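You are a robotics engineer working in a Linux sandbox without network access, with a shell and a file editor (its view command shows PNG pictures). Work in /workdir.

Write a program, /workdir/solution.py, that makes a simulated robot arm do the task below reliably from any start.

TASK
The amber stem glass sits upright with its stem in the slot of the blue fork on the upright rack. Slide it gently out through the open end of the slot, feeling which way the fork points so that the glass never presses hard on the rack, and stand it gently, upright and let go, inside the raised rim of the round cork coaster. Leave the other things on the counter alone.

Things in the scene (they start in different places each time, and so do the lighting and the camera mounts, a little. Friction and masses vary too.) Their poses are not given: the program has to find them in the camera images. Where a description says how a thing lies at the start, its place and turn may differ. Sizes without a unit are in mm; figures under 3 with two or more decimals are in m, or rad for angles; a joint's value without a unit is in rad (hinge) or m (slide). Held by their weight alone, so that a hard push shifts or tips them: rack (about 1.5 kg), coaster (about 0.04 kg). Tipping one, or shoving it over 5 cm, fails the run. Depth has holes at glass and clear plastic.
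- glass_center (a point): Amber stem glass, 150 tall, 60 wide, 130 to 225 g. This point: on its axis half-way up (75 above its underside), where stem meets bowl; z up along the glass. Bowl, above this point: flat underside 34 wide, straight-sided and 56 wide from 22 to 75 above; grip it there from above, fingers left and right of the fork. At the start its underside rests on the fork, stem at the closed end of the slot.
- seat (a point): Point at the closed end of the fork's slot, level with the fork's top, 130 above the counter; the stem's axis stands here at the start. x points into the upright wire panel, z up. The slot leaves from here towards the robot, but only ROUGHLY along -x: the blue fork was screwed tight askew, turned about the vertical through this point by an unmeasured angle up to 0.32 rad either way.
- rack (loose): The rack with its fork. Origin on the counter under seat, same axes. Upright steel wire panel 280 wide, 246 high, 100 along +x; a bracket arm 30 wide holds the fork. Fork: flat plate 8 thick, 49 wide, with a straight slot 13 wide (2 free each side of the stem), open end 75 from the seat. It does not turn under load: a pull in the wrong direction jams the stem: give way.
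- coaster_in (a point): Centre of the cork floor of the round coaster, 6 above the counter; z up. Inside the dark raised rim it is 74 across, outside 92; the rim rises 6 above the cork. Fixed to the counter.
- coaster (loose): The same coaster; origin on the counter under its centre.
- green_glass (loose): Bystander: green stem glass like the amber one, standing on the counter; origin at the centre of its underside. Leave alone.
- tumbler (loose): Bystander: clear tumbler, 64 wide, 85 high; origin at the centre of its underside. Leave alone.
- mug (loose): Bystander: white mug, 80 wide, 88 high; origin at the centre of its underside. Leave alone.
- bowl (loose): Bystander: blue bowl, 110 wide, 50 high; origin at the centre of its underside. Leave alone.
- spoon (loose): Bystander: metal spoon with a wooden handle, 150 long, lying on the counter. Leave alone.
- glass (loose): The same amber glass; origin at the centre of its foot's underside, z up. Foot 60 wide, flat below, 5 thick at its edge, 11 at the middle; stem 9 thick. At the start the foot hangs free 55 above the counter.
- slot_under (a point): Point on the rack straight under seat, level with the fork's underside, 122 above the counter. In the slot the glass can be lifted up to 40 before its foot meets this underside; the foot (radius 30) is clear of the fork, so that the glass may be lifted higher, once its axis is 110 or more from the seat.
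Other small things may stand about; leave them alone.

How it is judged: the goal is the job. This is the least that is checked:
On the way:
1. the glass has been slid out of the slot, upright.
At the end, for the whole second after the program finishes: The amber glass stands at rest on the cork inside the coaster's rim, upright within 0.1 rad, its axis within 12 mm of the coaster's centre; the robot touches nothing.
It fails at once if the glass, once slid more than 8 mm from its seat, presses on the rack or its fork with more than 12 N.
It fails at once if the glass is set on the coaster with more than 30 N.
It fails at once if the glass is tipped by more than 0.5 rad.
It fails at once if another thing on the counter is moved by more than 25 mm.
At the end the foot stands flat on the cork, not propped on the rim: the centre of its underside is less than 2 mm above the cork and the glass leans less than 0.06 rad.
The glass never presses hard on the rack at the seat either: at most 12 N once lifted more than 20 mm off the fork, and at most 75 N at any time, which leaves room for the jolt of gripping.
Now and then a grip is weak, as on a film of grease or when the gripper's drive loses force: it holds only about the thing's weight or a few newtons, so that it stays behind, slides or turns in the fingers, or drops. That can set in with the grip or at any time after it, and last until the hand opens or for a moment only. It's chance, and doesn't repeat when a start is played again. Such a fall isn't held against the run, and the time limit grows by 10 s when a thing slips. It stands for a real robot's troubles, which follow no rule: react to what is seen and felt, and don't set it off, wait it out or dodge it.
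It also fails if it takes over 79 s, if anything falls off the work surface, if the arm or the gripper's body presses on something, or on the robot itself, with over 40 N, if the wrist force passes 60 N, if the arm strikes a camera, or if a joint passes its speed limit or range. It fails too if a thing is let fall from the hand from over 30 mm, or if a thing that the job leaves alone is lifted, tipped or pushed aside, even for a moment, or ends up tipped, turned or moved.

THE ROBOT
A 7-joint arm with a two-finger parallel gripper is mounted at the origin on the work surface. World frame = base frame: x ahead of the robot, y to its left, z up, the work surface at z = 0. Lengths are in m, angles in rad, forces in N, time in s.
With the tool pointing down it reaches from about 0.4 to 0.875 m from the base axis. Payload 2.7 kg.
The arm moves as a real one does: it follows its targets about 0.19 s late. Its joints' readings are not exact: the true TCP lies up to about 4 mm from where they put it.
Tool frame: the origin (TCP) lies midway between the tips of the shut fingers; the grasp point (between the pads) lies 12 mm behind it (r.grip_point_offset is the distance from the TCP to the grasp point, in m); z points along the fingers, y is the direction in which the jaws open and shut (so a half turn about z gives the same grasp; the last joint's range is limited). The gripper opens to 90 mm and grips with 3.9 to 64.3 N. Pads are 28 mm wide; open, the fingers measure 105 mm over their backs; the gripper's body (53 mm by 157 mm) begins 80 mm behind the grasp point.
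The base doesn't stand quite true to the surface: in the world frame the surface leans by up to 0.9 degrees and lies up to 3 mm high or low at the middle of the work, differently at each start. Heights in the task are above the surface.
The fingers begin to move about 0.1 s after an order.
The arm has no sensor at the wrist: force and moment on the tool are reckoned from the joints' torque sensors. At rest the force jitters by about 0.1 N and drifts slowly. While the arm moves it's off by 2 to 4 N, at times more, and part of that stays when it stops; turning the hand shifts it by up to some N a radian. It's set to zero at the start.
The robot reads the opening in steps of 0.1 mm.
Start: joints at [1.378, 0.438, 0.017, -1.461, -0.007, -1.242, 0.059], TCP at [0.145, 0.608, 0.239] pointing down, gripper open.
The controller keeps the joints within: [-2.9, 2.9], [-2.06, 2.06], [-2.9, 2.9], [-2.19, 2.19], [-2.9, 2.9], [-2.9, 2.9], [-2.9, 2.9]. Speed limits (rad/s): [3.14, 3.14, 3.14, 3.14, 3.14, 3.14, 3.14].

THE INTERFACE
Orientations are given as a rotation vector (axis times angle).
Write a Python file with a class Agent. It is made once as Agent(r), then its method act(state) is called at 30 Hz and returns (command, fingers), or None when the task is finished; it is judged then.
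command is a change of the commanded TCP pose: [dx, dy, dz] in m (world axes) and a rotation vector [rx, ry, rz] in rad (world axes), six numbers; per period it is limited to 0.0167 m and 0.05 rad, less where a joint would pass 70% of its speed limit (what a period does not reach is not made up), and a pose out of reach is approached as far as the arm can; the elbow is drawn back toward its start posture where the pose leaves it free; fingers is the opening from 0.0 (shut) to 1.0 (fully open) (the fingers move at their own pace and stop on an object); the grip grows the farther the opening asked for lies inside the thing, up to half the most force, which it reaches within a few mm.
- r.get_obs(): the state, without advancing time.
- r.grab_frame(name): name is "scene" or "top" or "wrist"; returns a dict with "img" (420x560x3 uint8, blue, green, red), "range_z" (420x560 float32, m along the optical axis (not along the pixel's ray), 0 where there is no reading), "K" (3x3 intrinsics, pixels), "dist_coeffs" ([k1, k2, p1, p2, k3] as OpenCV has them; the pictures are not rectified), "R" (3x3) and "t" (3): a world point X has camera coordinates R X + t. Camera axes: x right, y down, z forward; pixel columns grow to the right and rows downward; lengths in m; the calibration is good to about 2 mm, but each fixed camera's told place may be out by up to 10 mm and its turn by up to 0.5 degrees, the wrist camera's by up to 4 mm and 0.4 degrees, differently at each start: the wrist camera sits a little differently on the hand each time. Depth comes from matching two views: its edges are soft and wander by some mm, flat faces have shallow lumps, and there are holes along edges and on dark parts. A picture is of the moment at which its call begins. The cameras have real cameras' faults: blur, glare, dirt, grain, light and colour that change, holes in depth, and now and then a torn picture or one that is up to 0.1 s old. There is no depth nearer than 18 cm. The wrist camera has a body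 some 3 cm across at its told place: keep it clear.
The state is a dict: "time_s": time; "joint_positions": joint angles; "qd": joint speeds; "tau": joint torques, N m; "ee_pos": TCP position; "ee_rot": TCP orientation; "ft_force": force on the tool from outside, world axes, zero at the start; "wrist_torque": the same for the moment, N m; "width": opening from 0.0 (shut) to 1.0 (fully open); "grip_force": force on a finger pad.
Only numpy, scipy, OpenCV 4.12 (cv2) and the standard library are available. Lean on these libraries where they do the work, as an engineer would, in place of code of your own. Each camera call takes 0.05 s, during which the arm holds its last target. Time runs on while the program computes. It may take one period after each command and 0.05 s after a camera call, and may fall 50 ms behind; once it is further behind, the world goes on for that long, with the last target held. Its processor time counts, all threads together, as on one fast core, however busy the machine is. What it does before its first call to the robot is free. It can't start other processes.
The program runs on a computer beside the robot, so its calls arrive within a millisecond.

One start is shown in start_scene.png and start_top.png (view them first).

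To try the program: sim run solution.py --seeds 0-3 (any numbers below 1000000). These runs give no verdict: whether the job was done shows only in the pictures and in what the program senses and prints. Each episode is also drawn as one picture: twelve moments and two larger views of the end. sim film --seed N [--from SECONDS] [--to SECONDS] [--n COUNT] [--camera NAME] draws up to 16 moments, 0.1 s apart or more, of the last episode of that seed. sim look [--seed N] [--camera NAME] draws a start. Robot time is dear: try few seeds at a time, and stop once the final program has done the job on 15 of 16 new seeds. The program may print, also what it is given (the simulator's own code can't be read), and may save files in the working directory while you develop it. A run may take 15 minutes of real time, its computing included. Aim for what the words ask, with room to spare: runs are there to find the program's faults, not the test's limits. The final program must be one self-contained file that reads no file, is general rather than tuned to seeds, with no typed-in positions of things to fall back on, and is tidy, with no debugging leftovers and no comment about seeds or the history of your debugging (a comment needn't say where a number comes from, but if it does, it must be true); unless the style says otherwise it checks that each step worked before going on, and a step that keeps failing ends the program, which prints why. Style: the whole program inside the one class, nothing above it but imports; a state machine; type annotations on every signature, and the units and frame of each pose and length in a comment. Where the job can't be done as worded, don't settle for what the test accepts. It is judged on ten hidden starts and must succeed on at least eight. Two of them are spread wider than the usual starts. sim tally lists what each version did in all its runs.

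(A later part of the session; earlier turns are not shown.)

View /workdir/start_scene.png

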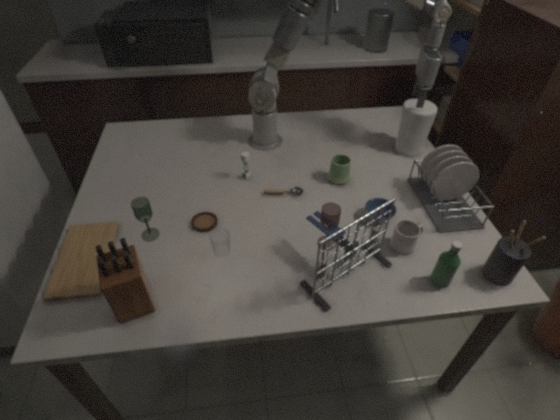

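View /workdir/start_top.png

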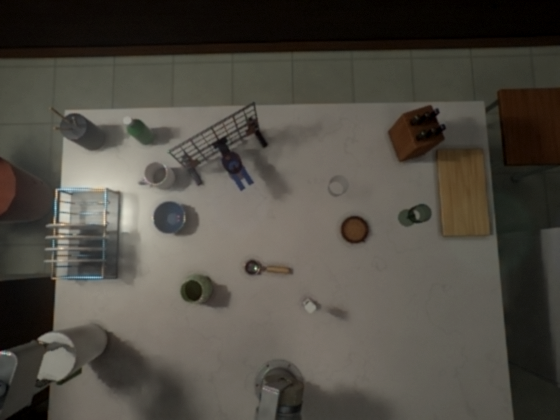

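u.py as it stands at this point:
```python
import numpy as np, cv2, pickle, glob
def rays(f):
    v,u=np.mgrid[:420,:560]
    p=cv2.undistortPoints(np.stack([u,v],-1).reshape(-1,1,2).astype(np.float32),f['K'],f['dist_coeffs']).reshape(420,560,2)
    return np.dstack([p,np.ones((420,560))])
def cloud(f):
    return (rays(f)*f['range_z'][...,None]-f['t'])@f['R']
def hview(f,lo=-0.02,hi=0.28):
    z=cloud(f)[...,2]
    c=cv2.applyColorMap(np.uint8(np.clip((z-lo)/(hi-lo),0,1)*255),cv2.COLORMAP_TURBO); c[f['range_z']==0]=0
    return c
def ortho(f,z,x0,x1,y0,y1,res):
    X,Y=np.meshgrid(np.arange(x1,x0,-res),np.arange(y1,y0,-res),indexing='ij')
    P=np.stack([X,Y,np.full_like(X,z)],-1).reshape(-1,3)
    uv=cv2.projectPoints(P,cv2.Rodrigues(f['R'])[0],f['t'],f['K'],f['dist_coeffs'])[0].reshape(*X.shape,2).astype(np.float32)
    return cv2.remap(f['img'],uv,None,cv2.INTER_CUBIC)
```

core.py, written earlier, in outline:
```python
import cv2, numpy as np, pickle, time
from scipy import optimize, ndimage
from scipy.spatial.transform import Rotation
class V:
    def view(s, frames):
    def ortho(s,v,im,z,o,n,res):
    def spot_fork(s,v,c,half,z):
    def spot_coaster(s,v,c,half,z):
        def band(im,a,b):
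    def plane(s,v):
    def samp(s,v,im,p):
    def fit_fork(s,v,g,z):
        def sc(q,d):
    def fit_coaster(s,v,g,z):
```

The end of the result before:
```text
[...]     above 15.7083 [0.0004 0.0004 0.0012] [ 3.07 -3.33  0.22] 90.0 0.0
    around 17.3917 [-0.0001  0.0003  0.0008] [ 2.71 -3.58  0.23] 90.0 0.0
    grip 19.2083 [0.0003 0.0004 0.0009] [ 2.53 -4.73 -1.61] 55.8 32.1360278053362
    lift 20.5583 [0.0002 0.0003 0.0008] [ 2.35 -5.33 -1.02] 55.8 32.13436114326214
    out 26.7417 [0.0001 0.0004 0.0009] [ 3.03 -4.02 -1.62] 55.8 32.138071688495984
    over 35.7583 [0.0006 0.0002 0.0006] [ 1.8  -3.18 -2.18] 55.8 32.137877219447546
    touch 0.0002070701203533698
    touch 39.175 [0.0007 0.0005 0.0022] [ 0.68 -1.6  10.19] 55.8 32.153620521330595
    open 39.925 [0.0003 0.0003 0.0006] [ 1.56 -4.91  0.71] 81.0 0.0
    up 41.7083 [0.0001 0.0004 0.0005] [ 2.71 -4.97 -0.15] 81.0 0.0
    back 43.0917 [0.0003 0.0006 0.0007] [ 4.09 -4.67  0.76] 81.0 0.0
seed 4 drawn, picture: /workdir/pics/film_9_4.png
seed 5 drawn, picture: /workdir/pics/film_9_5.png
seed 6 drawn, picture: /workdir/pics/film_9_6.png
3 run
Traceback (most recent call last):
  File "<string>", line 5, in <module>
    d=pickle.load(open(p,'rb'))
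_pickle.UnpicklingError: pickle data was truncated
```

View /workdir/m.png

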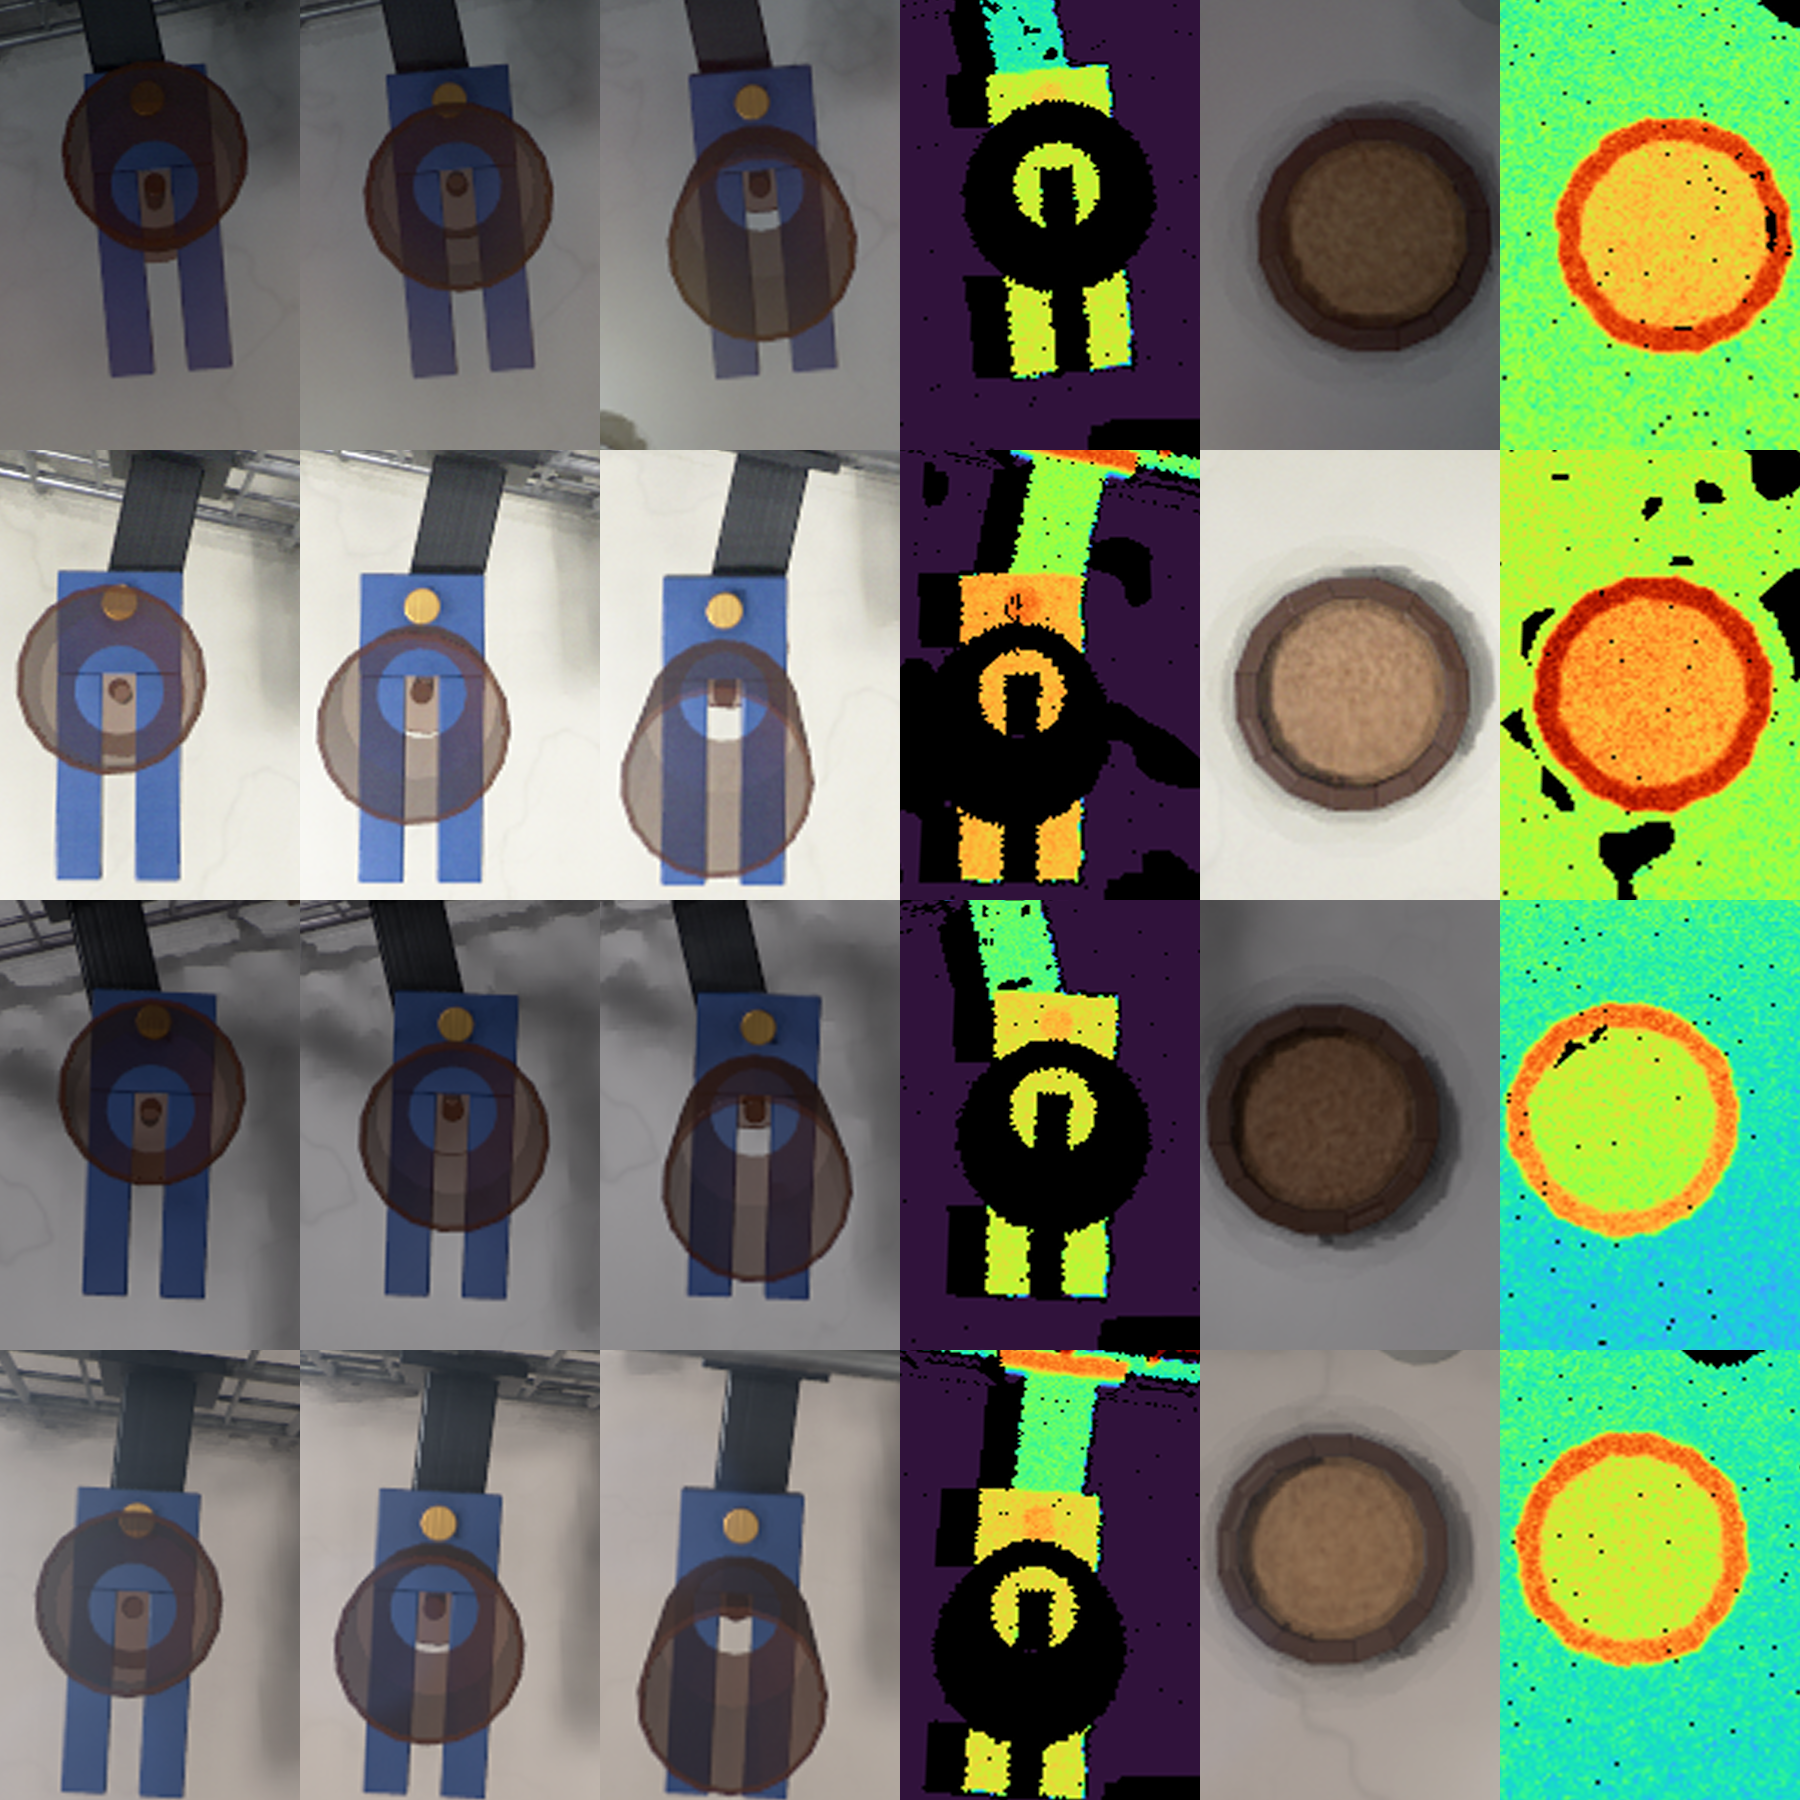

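```bash
cd /workdir; ls -la d; python3 -c "
from u import *
for i,p in enumerate(sorted(glob.glob('d/r_*'))):
    U=pickle._Unpickler(open(p,'rb'))
    try: U.load()
    except Exception as e: pass
    st=U.metastack[1] if len(U.metastack)>1 else U.stack
    print([len(m) for m in U.metastack],[x for x in st if isinstance(x,str)])
    d=dict(zip(st[0::2],st[1::2]))
    if len(d['fr'])==0: d['fr']=[x for x in U.metastack[2] if isinstance(x,tuple)]
    print(len(d['log']),len(d['fr']),[x[0] for x in d['fr']][-1])
    pickle.dump(d,open(f'd/s_{i+4}.pkl','wb'))
"
```

View /workdir/pics/film_9_4.png

```text
total 322800
drwxr-xr-x 2 agent agent     4096 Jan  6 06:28 .
drwxr-xr-x 4 agent agent     4096 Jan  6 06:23 ..
-rw-r--r-- 1 agent agent 14822463 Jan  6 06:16 p_1799216195.24.pkl
-rw-r--r-- 1 agent agent 14822463 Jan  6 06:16 p_1799216196.16.pkl
-rw-r--r-- 1 agent agent 24883521 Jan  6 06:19 q_1799216356.93.pkl
-rw-r--r-- 1 agent agent 24889821 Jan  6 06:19 q_1799216359.02.pkl
-rw-r--r-- 1 agent agent 24886146 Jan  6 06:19 q_1799216361.49.pkl
-rw-r--r-- 1 agent agent 24896121 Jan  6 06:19 q_1799216363.37.pkl
-rw-r--r-- 1 agent agent 67108864 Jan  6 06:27 r_1799216868.17.pkl
-rw-r--r-- 1 agent agent 67108864 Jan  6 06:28 r_1799216913.80.pkl
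-rw-r--r-- 1 agent agent 67108864 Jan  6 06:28 r_1799216917.24.pkl
[1, 6, 1, 2] ['log', 'fr', 'top']
966 40 carry
[1, 4, 43, 2] ['log', 'fr']
990 40 carry
[1, 4, 43, 2] ['log', 'fr']
1140 40 carry
```

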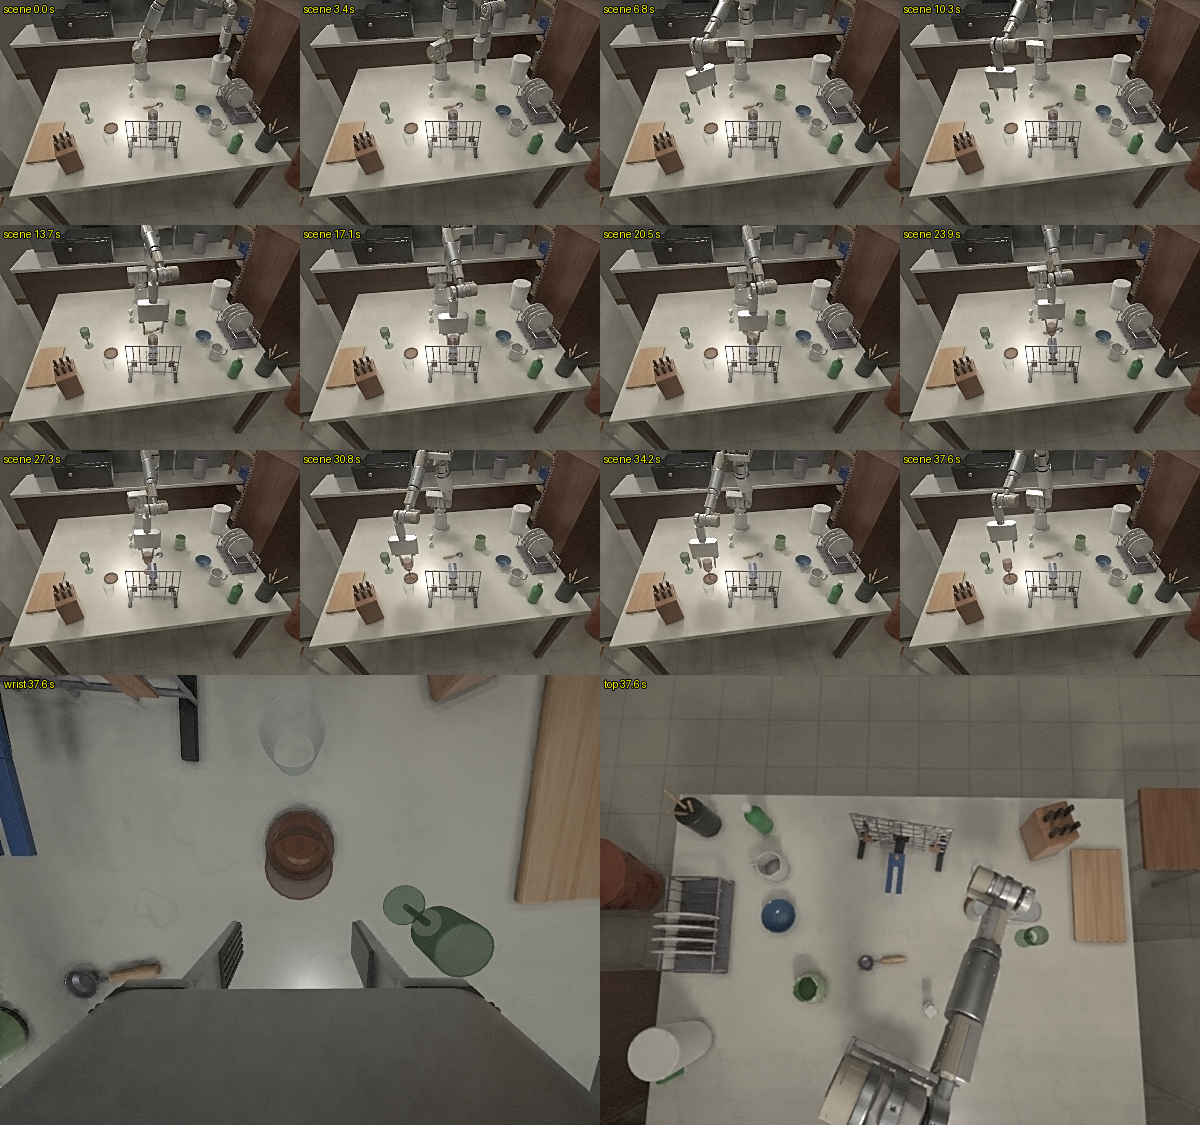

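```bash
cd /workdir; cat >> u.py <<'E'
def plot(series,t,tags,W=1800,H=130):
    out=[]
    for name,y in series:
        im=np.full((H,W,3),255,np.uint8);y=np.array(y).reshape(len(t),-1);lo,hi=y.min(),y.max()+1e-6
        if isinstance(name,tuple): name,lo,hi=name
        x=(np.array(t)-t[0])/(t[-1]-t[0])*(W-1)
        for i in range(1,len(t)):
            if tags[i]!=tags[i-1]: cv2.line(im,(int(x[i]),0),(int(x[i]),H),(200,200,200)); cv2.putText(im,f'{tags[i]} {t[i]:.1f}',(int(x[i]),H-4),0,0.35,(0,0,0))
        for k in range(y.shape[1]): cv2.polylines(im,[np.int32(np.c_[x,(H-3)-(y[:,k]-lo)/(hi-lo)*(H-6)])],0,[(0,0,255),(0,160,0),(255,0,0)][k])
        cv2.putText(im,f'{name} {lo:.2f}..{hi:.2f}',(0,12),0,0.45,(0,0,0)); im[-1]=0; out.append(im)
    return np.vstack(out)
E
python3 -c "
from u import *
rows=[];pl=[]
for i in (4,5,6):
    d=pickle.load(open(f'd/s_{i}.pkl','rb'))
    rows.append(np.hstack([cv2.resize(d['fr'][n][2]['img'][130:320,205:345],None,fx=2,fy=2,interpolation=cv2.INTER_CUBIC) for n in (0,8,12,21,26,32,39)]))
    L=[l for l in d['log'] if l[0]];t=[l[2]['time_s'] for l in L];g=lambda k:np.array([l[2][k] for l in L])
    pl.append(plot([(('F',-7,7),g('ft_force')-g('ft_force')[0]),(('T',-.4,.4),g('wrist_torque')-g('wrist_torque')[0]),('grip',g('grip_force')),(('w',52,60),g('width')*90)],t,[l[0] for l in L]))
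cv2.imwrite('m.png',np.vstack(rows));cv2.imwrite('m2.png',np.vstack(pl))"
```

View /workdir/m.png

View /workdir/m2.png

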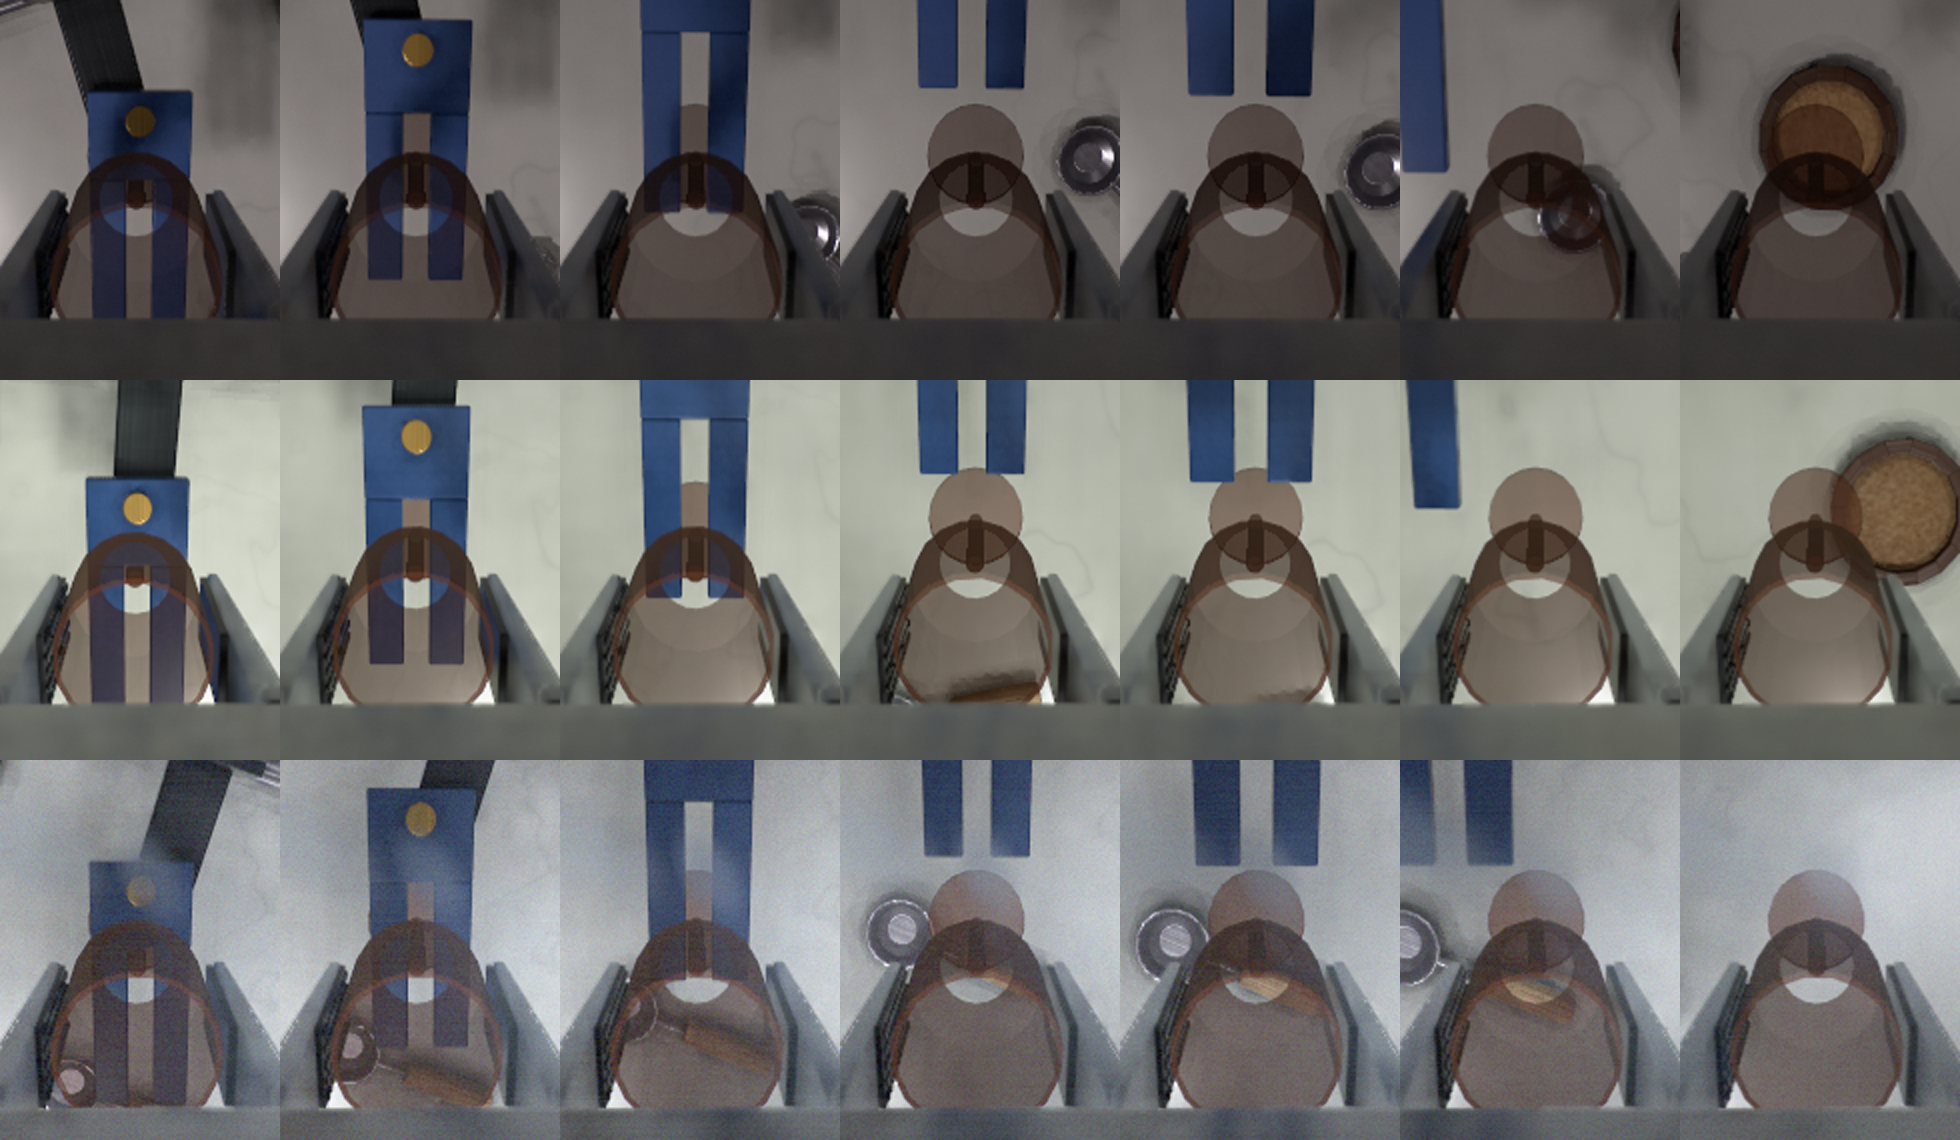

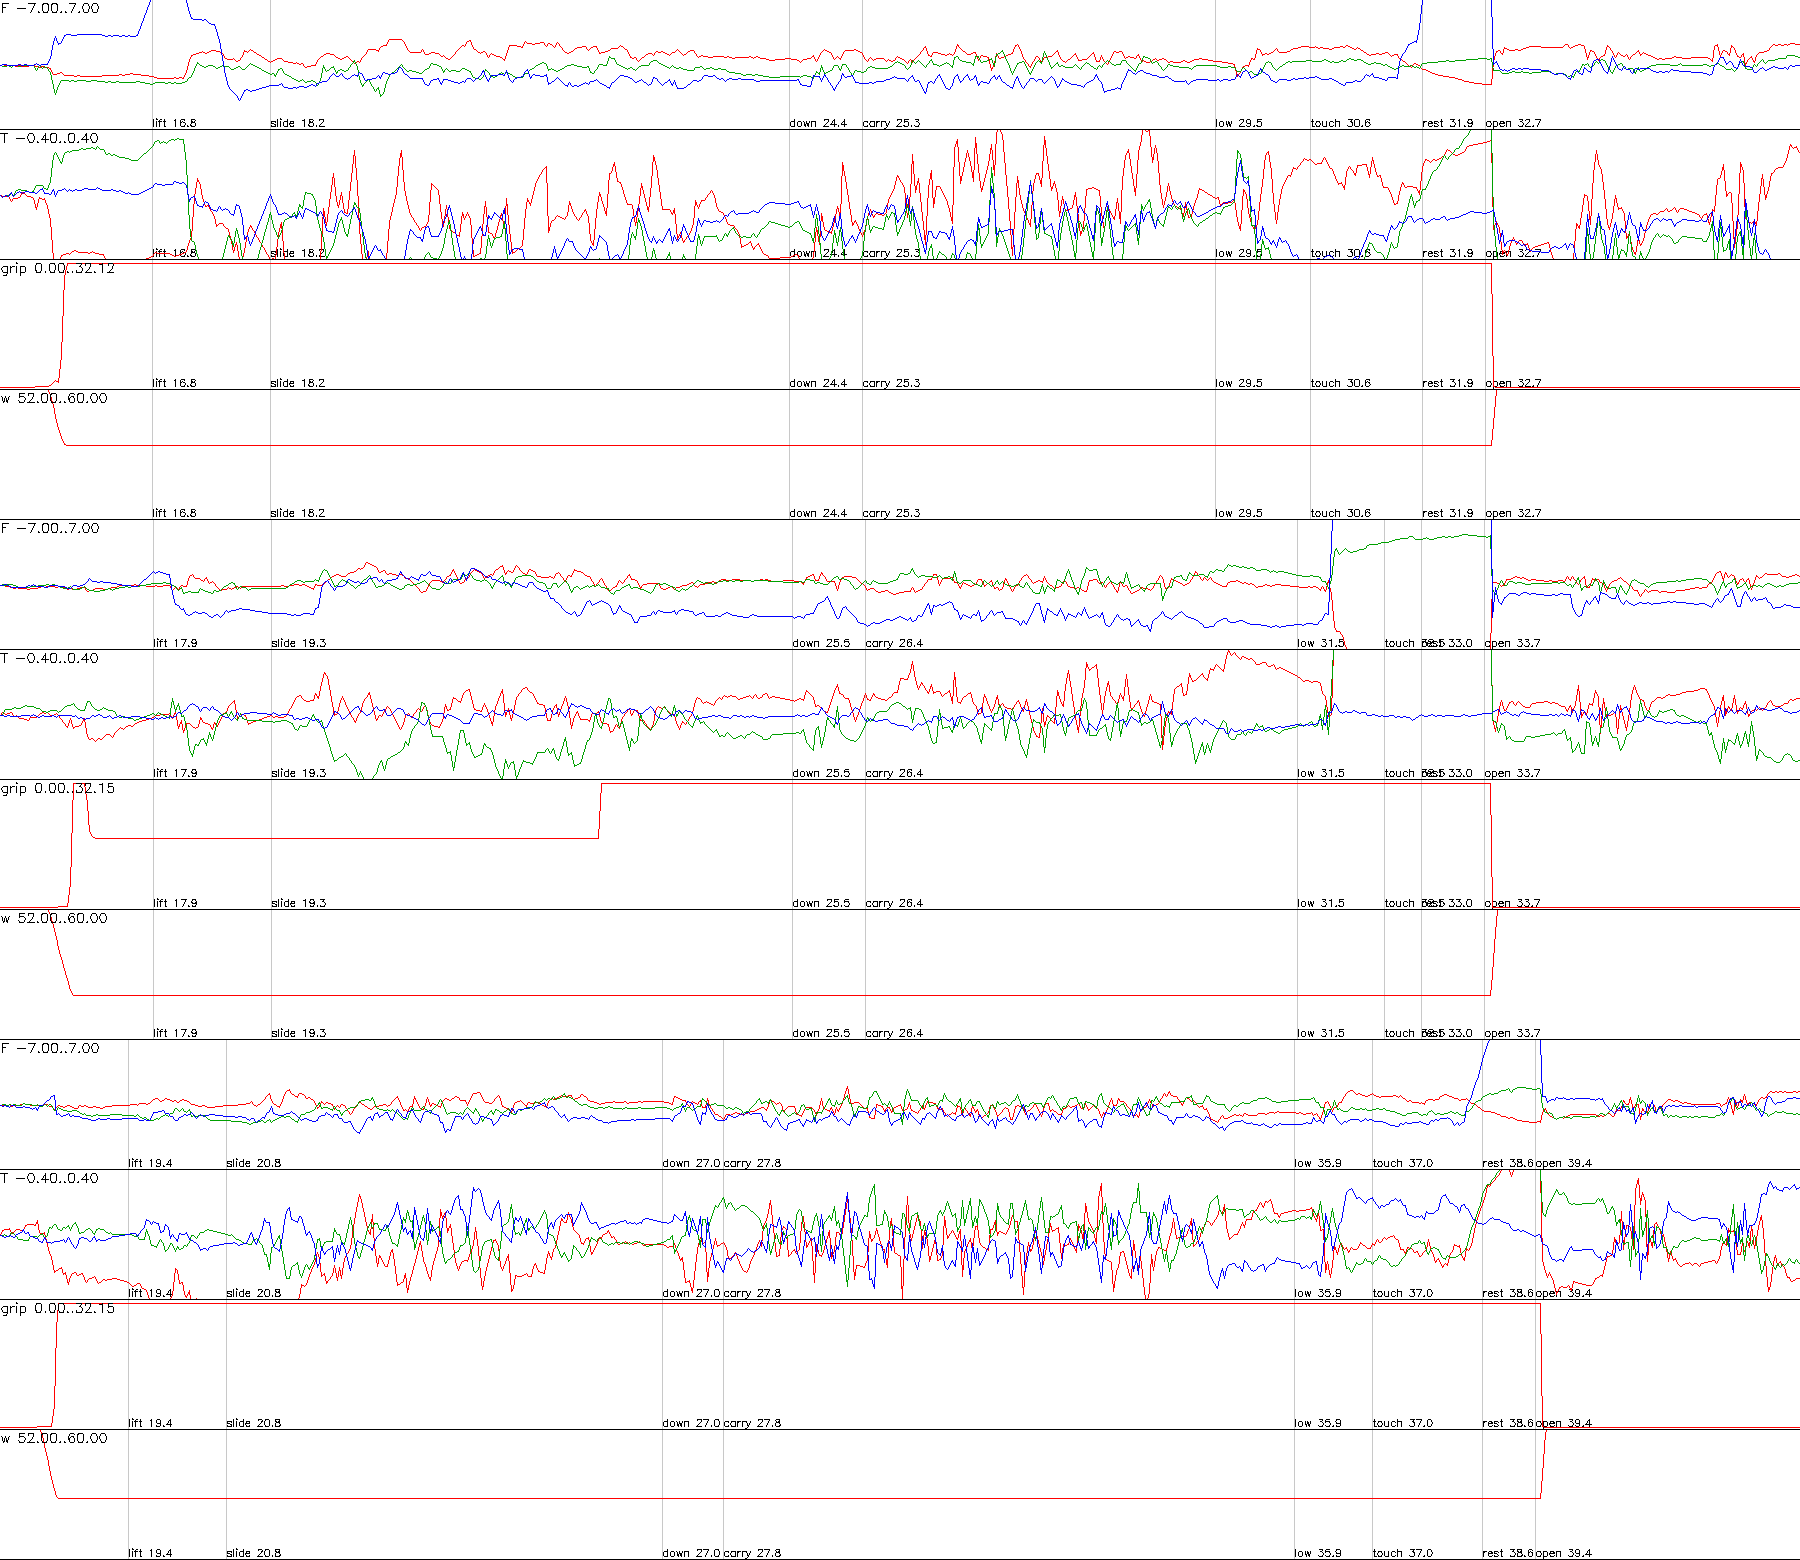

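```bash
cd /workdir; cat > tg.py <<'E'
from u import *
from core import *
import sys
np.set_printoptions(precision=4,suppress=True)
def arcs():
    L=[]
    for r,h,half,n,sg in ((0.030,0.003,180,24,1),(0.017,0.075,180,16,-1),(0.028,0.097,75,16,1),(0.026,0.15,180,28,-1),(0.0283,0.15,180,28,1)):
        for a in np.radians(np.linspace(-half,half,n+1)[:-1]+half/n): L.append((np.cos(a),np.sin(a),r,h-0.116,sg))
    return np.array(L)
A=arcs()
def pts(q,d):
    out=[]
    for s in (-1,1):
        r=A[:,2]+s*d*A[:,4]; out.append(np.c_[A[:,0]*r,A[:,1]*r,A[:,3]])
    L=np.concatenate(out)
    R=Rotation.from_rotvec(np.c_[q[:,3],q[:,4],0*q[:,0]]).as_matrix()
    return L@R.transpose(0,2,1)+q[:,None,:3]
def score(P,f,q,d,sc=0.25):
    p=pts(q,d)@P[:,:3].T+P[:,3]
    v=cv2.remap(f,(p[...,:2]/p[...,2:]).astype(np.float32),None,cv2.INTER_LINEAR,borderMode=cv2.BORDER_REPLICATE)
    n=len(A);return np.tanh((v[:,:n]-v[:,n:])/sc).mean(1)
def fit(P,f,c,span,it=30,pop=12):
    r=optimize.differential_evolution(lambda q:-score(P,f,q.T,0.0015),list(zip(c-span,c+span)),x0=c,vectorized=True,updating='deferred',polish=False,maxiter=it,popsize=pop,tol=0.003,rng=0,recombination=0.9)
    return r.x,-r.fun
def feat(img,k):
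    lg=np.log(cv2.GaussianBlur(img.astype(np.float32),(0,0),0.8)+8);return lg[...,2]-lg[...,0]-k*lg.mean(2)
if __name__=='__main__':
  rows=[]
  for i in (4,5,6):
    d=pickle.load(open(f'd/s_{i}.pkl','rb'));_,st,f=d['fr'][0]
    T=np.eye(4);T[:3,:3]=Rotation.from_rotvec(st['ee_rot']).as_matrix()@np.diag([1,-1,-1]);T[:3,3]=st['ee_pos']
    P=f['K']@np.c_[f['R'],f['t']]@T
    c,s=fit(P,feat(f['img'],.5),np.array([0,0,.012,0,0]),np.array([.01,.008,.01,0,.1]),60);print('ref',c,s)
    row=[];t=time.time()
    for n,(_,st,f) in enumerate(d['fr']):
        F=feat(f['img'],.5);q,s=fit(P,F,c-[0,0,.005,0,0],np.array([.008,0,.015,0,.15]))
        if n%2==0: print(n,((q-c)*1000).round(1),round(s,2),score(P,F,c[None],0.0015).round(2))
        if n in (0,8,12,21,26,32,39):
            im=cv2.resize(f['img'][130:320,205:345],None,fx=2,fy=2,interpolation=cv2.INTER_CUBIC);p=pts(q[None],0)[0]@P[:,:3].T+P[:,3]
            for u,v in (p[:,:2]/p[:,2:]-[205,130]+.25)*2: cv2.circle(im,(int(u),int(v)),1,(0,255,0),-1)
            row.append(im)
    print((time.time()-t)/40);rows.append(np.hstack(row))
  cv2.imwrite('m.png',np.vstack(rows))
E
OMP_NUM_THREADS=1 python3 tg.py
```

View /workdir/m.png

```text
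ref [ 0.0007 -0.0009  0.0082  0.      0.0267] 0.5282607078552246
0 [ 0.  0. -0.  0. -1.] 0.53 [0.53]
2 [-0.1  0.  -0.1  0.  -0.2] 0.52 [0.52]
4 [  1.    0.   -0.    0.  -25.7] 0.49 [0.47]
6 [ 0.1  0.  -0.2  0.  -1.9] 0.49 [0.49]
8 [  0.4   0.   -0.    0.  -11.2] 0.49 [0.49]
10 [  1.    0.    0.6   0.  -22.3] 0.49 [0.48]
12 [  1.1   0.    0.7   0.  -25.6] 0.48 [0.45]
14 [  0.8   0.    0.4   0.  -16.4] 0.5 [0.47]
16 [  0.9   0.    0.4   0.  -18.5] 0.54 [0.52]
18 [  1.2   0.    1.1   0.  -21.7] 0.59 [0.53]
20 [  1.3   0.    1.2   0.  -22.4] 0.59 [0.53]
22 [  1.3   0.    1.4   0.  -20.1] 0.59 [0.53]
24 [  1.4   0.    1.2   0.  -23.4] 0.59 [0.53]
26 [  1.3   0.    1.1   0.  -22.5] 0.59 [0.52]
28 [  1.2   0.    1.4   0.  -20.5] 0.58 [0.52]
30 [  0.8   0.    0.3   0.  -16.8] 0.58 [0.53]
32 [  1.2   0.    2.    0.  -26. ] 0.59 [0.54]
34 [  0.9   0.    0.7   0.  -22.5] 0.59 [0.53]
36 [  1.1   0.    1.    0.  -22.3] 0.58 [0.51]
38 [  1.5   0.    1.7   0.  -16.2] 0.51 [0.48]
0.08483715057373047
ref [-0.0001  0.0003  0.002   0.      0.0236] 0.5448629856109619
0 [-1.4  0.  -3.   0.  -1.7] 0.58 [0.54]
2 [-1.3  0.  -4.2  0.   0.6] 0.58 [0.51]
4 [ 0.4  0.  -3.7  0.  -7.6] 0.59 [0.39]
6 [ 0.9  0.  -3.   0.  -4.1] 0.55 [0.31]
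8 [ 1.1  0.  -3.   0.  -4.1] 0.57 [0.3]
10 [  1.5   0.   -2.6   0.  -12.1] 0.57 [0.29]
12 [  1.5   0.   -2.9   0.  -13.1] 0.57 [0.28]
14 [   2.1    0.    -3.     0.  -110.8] 0.49 [0.13]
16 [  2.6   0.   -5.1   0.  -73.4] 0.57 [0.09]
18 [  2.6   0.   -5.1   0.  -77. ] 0.62 [0.13]
20 [  2.6   0.   -5.2   0.  -78.3] 0.65 [0.11]
22 [  2.7   0.   -5.3   0.  -79.2] 0.65 [0.1]
24 [  2.7   0.   -5.    0.  -77.2] 0.65 [0.1]
26 [  2.6   0.   -5.1   0.  -77. ] 0.66 [0.09]
28 [  2.6   0.   -5.2   0.  -76.4] 0.66 [0.09]
30 [  2.5   0.   -5.1   0.  -76.1] 0.64 [0.11]
32 [  2.7   0.   -4.9   0.  -77.6] 0.67 [0.09]
34 [  2.7   0.   -5.    0.  -78.5] 0.67 [0.1]
36 [  2.6   0.   -5.2   0.  -78.1] 0.67 [0.11]
38 [  2.5   0.   -5.3   0.  -78.7] 0.66 [0.1]
0.06338510513305665
ref [-0.0028 -0.0008  0.0079  0.      0.0296] 0.4857138991355896
0 [ 0.1  0.   0.1  0.  -1.9] 0.49 [0.49]
2 [  0.4   0.    0.3   0.  -24.9] 0.5 [0.47]
4 [  0.8   0.    0.7   0.  -26.4] 0.5 [0.45]
6 [  0.6   0.    0.    0.  -20.9] 0.47 [0.45]
8 [-0.6  0.  -1.5  0.   1. ] 0.43 [0.42]
10 [  0.4   0.   -0.7   0.  -20.8] 0.45 [0.41]
12 [  0.6   0.   -0.3   0.  -22. ] 0.42 [0.4]
14 [  0.3   0.   -0.2   0.  -17.6] 0.47 [0.44]
16 [  0.4   0.    0.1   0.  -24.1] 0.45 [0.41]
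18 [  0.3   0.   -0.3   0.  -23.3] 0.5 [0.46]
20 [  1.    0.    0.1   0.  -33.4] 0.49 [0.46]
22 [  0.4   0.   -0.2   0.  -24.4] 0.48 [0.45]
24 [  0.6   0.    0.5   0.  -21.9] 0.5 [0.44]
26 [  0.5   0.   -0.5   0.  -23.8] 0.49 [0.43]
28 [  0.2   0.   -0.3   0.  -24.7] 0.5 [0.43]
30 [  0.2   0.   -0.5   0.  -26.4] 0.44 [0.39]
32 [  0.4   0.   -0.1   0.  -21.6] 0.48 [0.43]
34 [  0.5   0.    0.3   0.  -24.8] 0.48 [0.43]
36 [  0.3   0.   -0.3   0.  -24.8] 0.48 [0.44]
38 [  0.4   0.   -0.1   0.  -13.8] 0.5 [0.47]
0.08057964444160462
```

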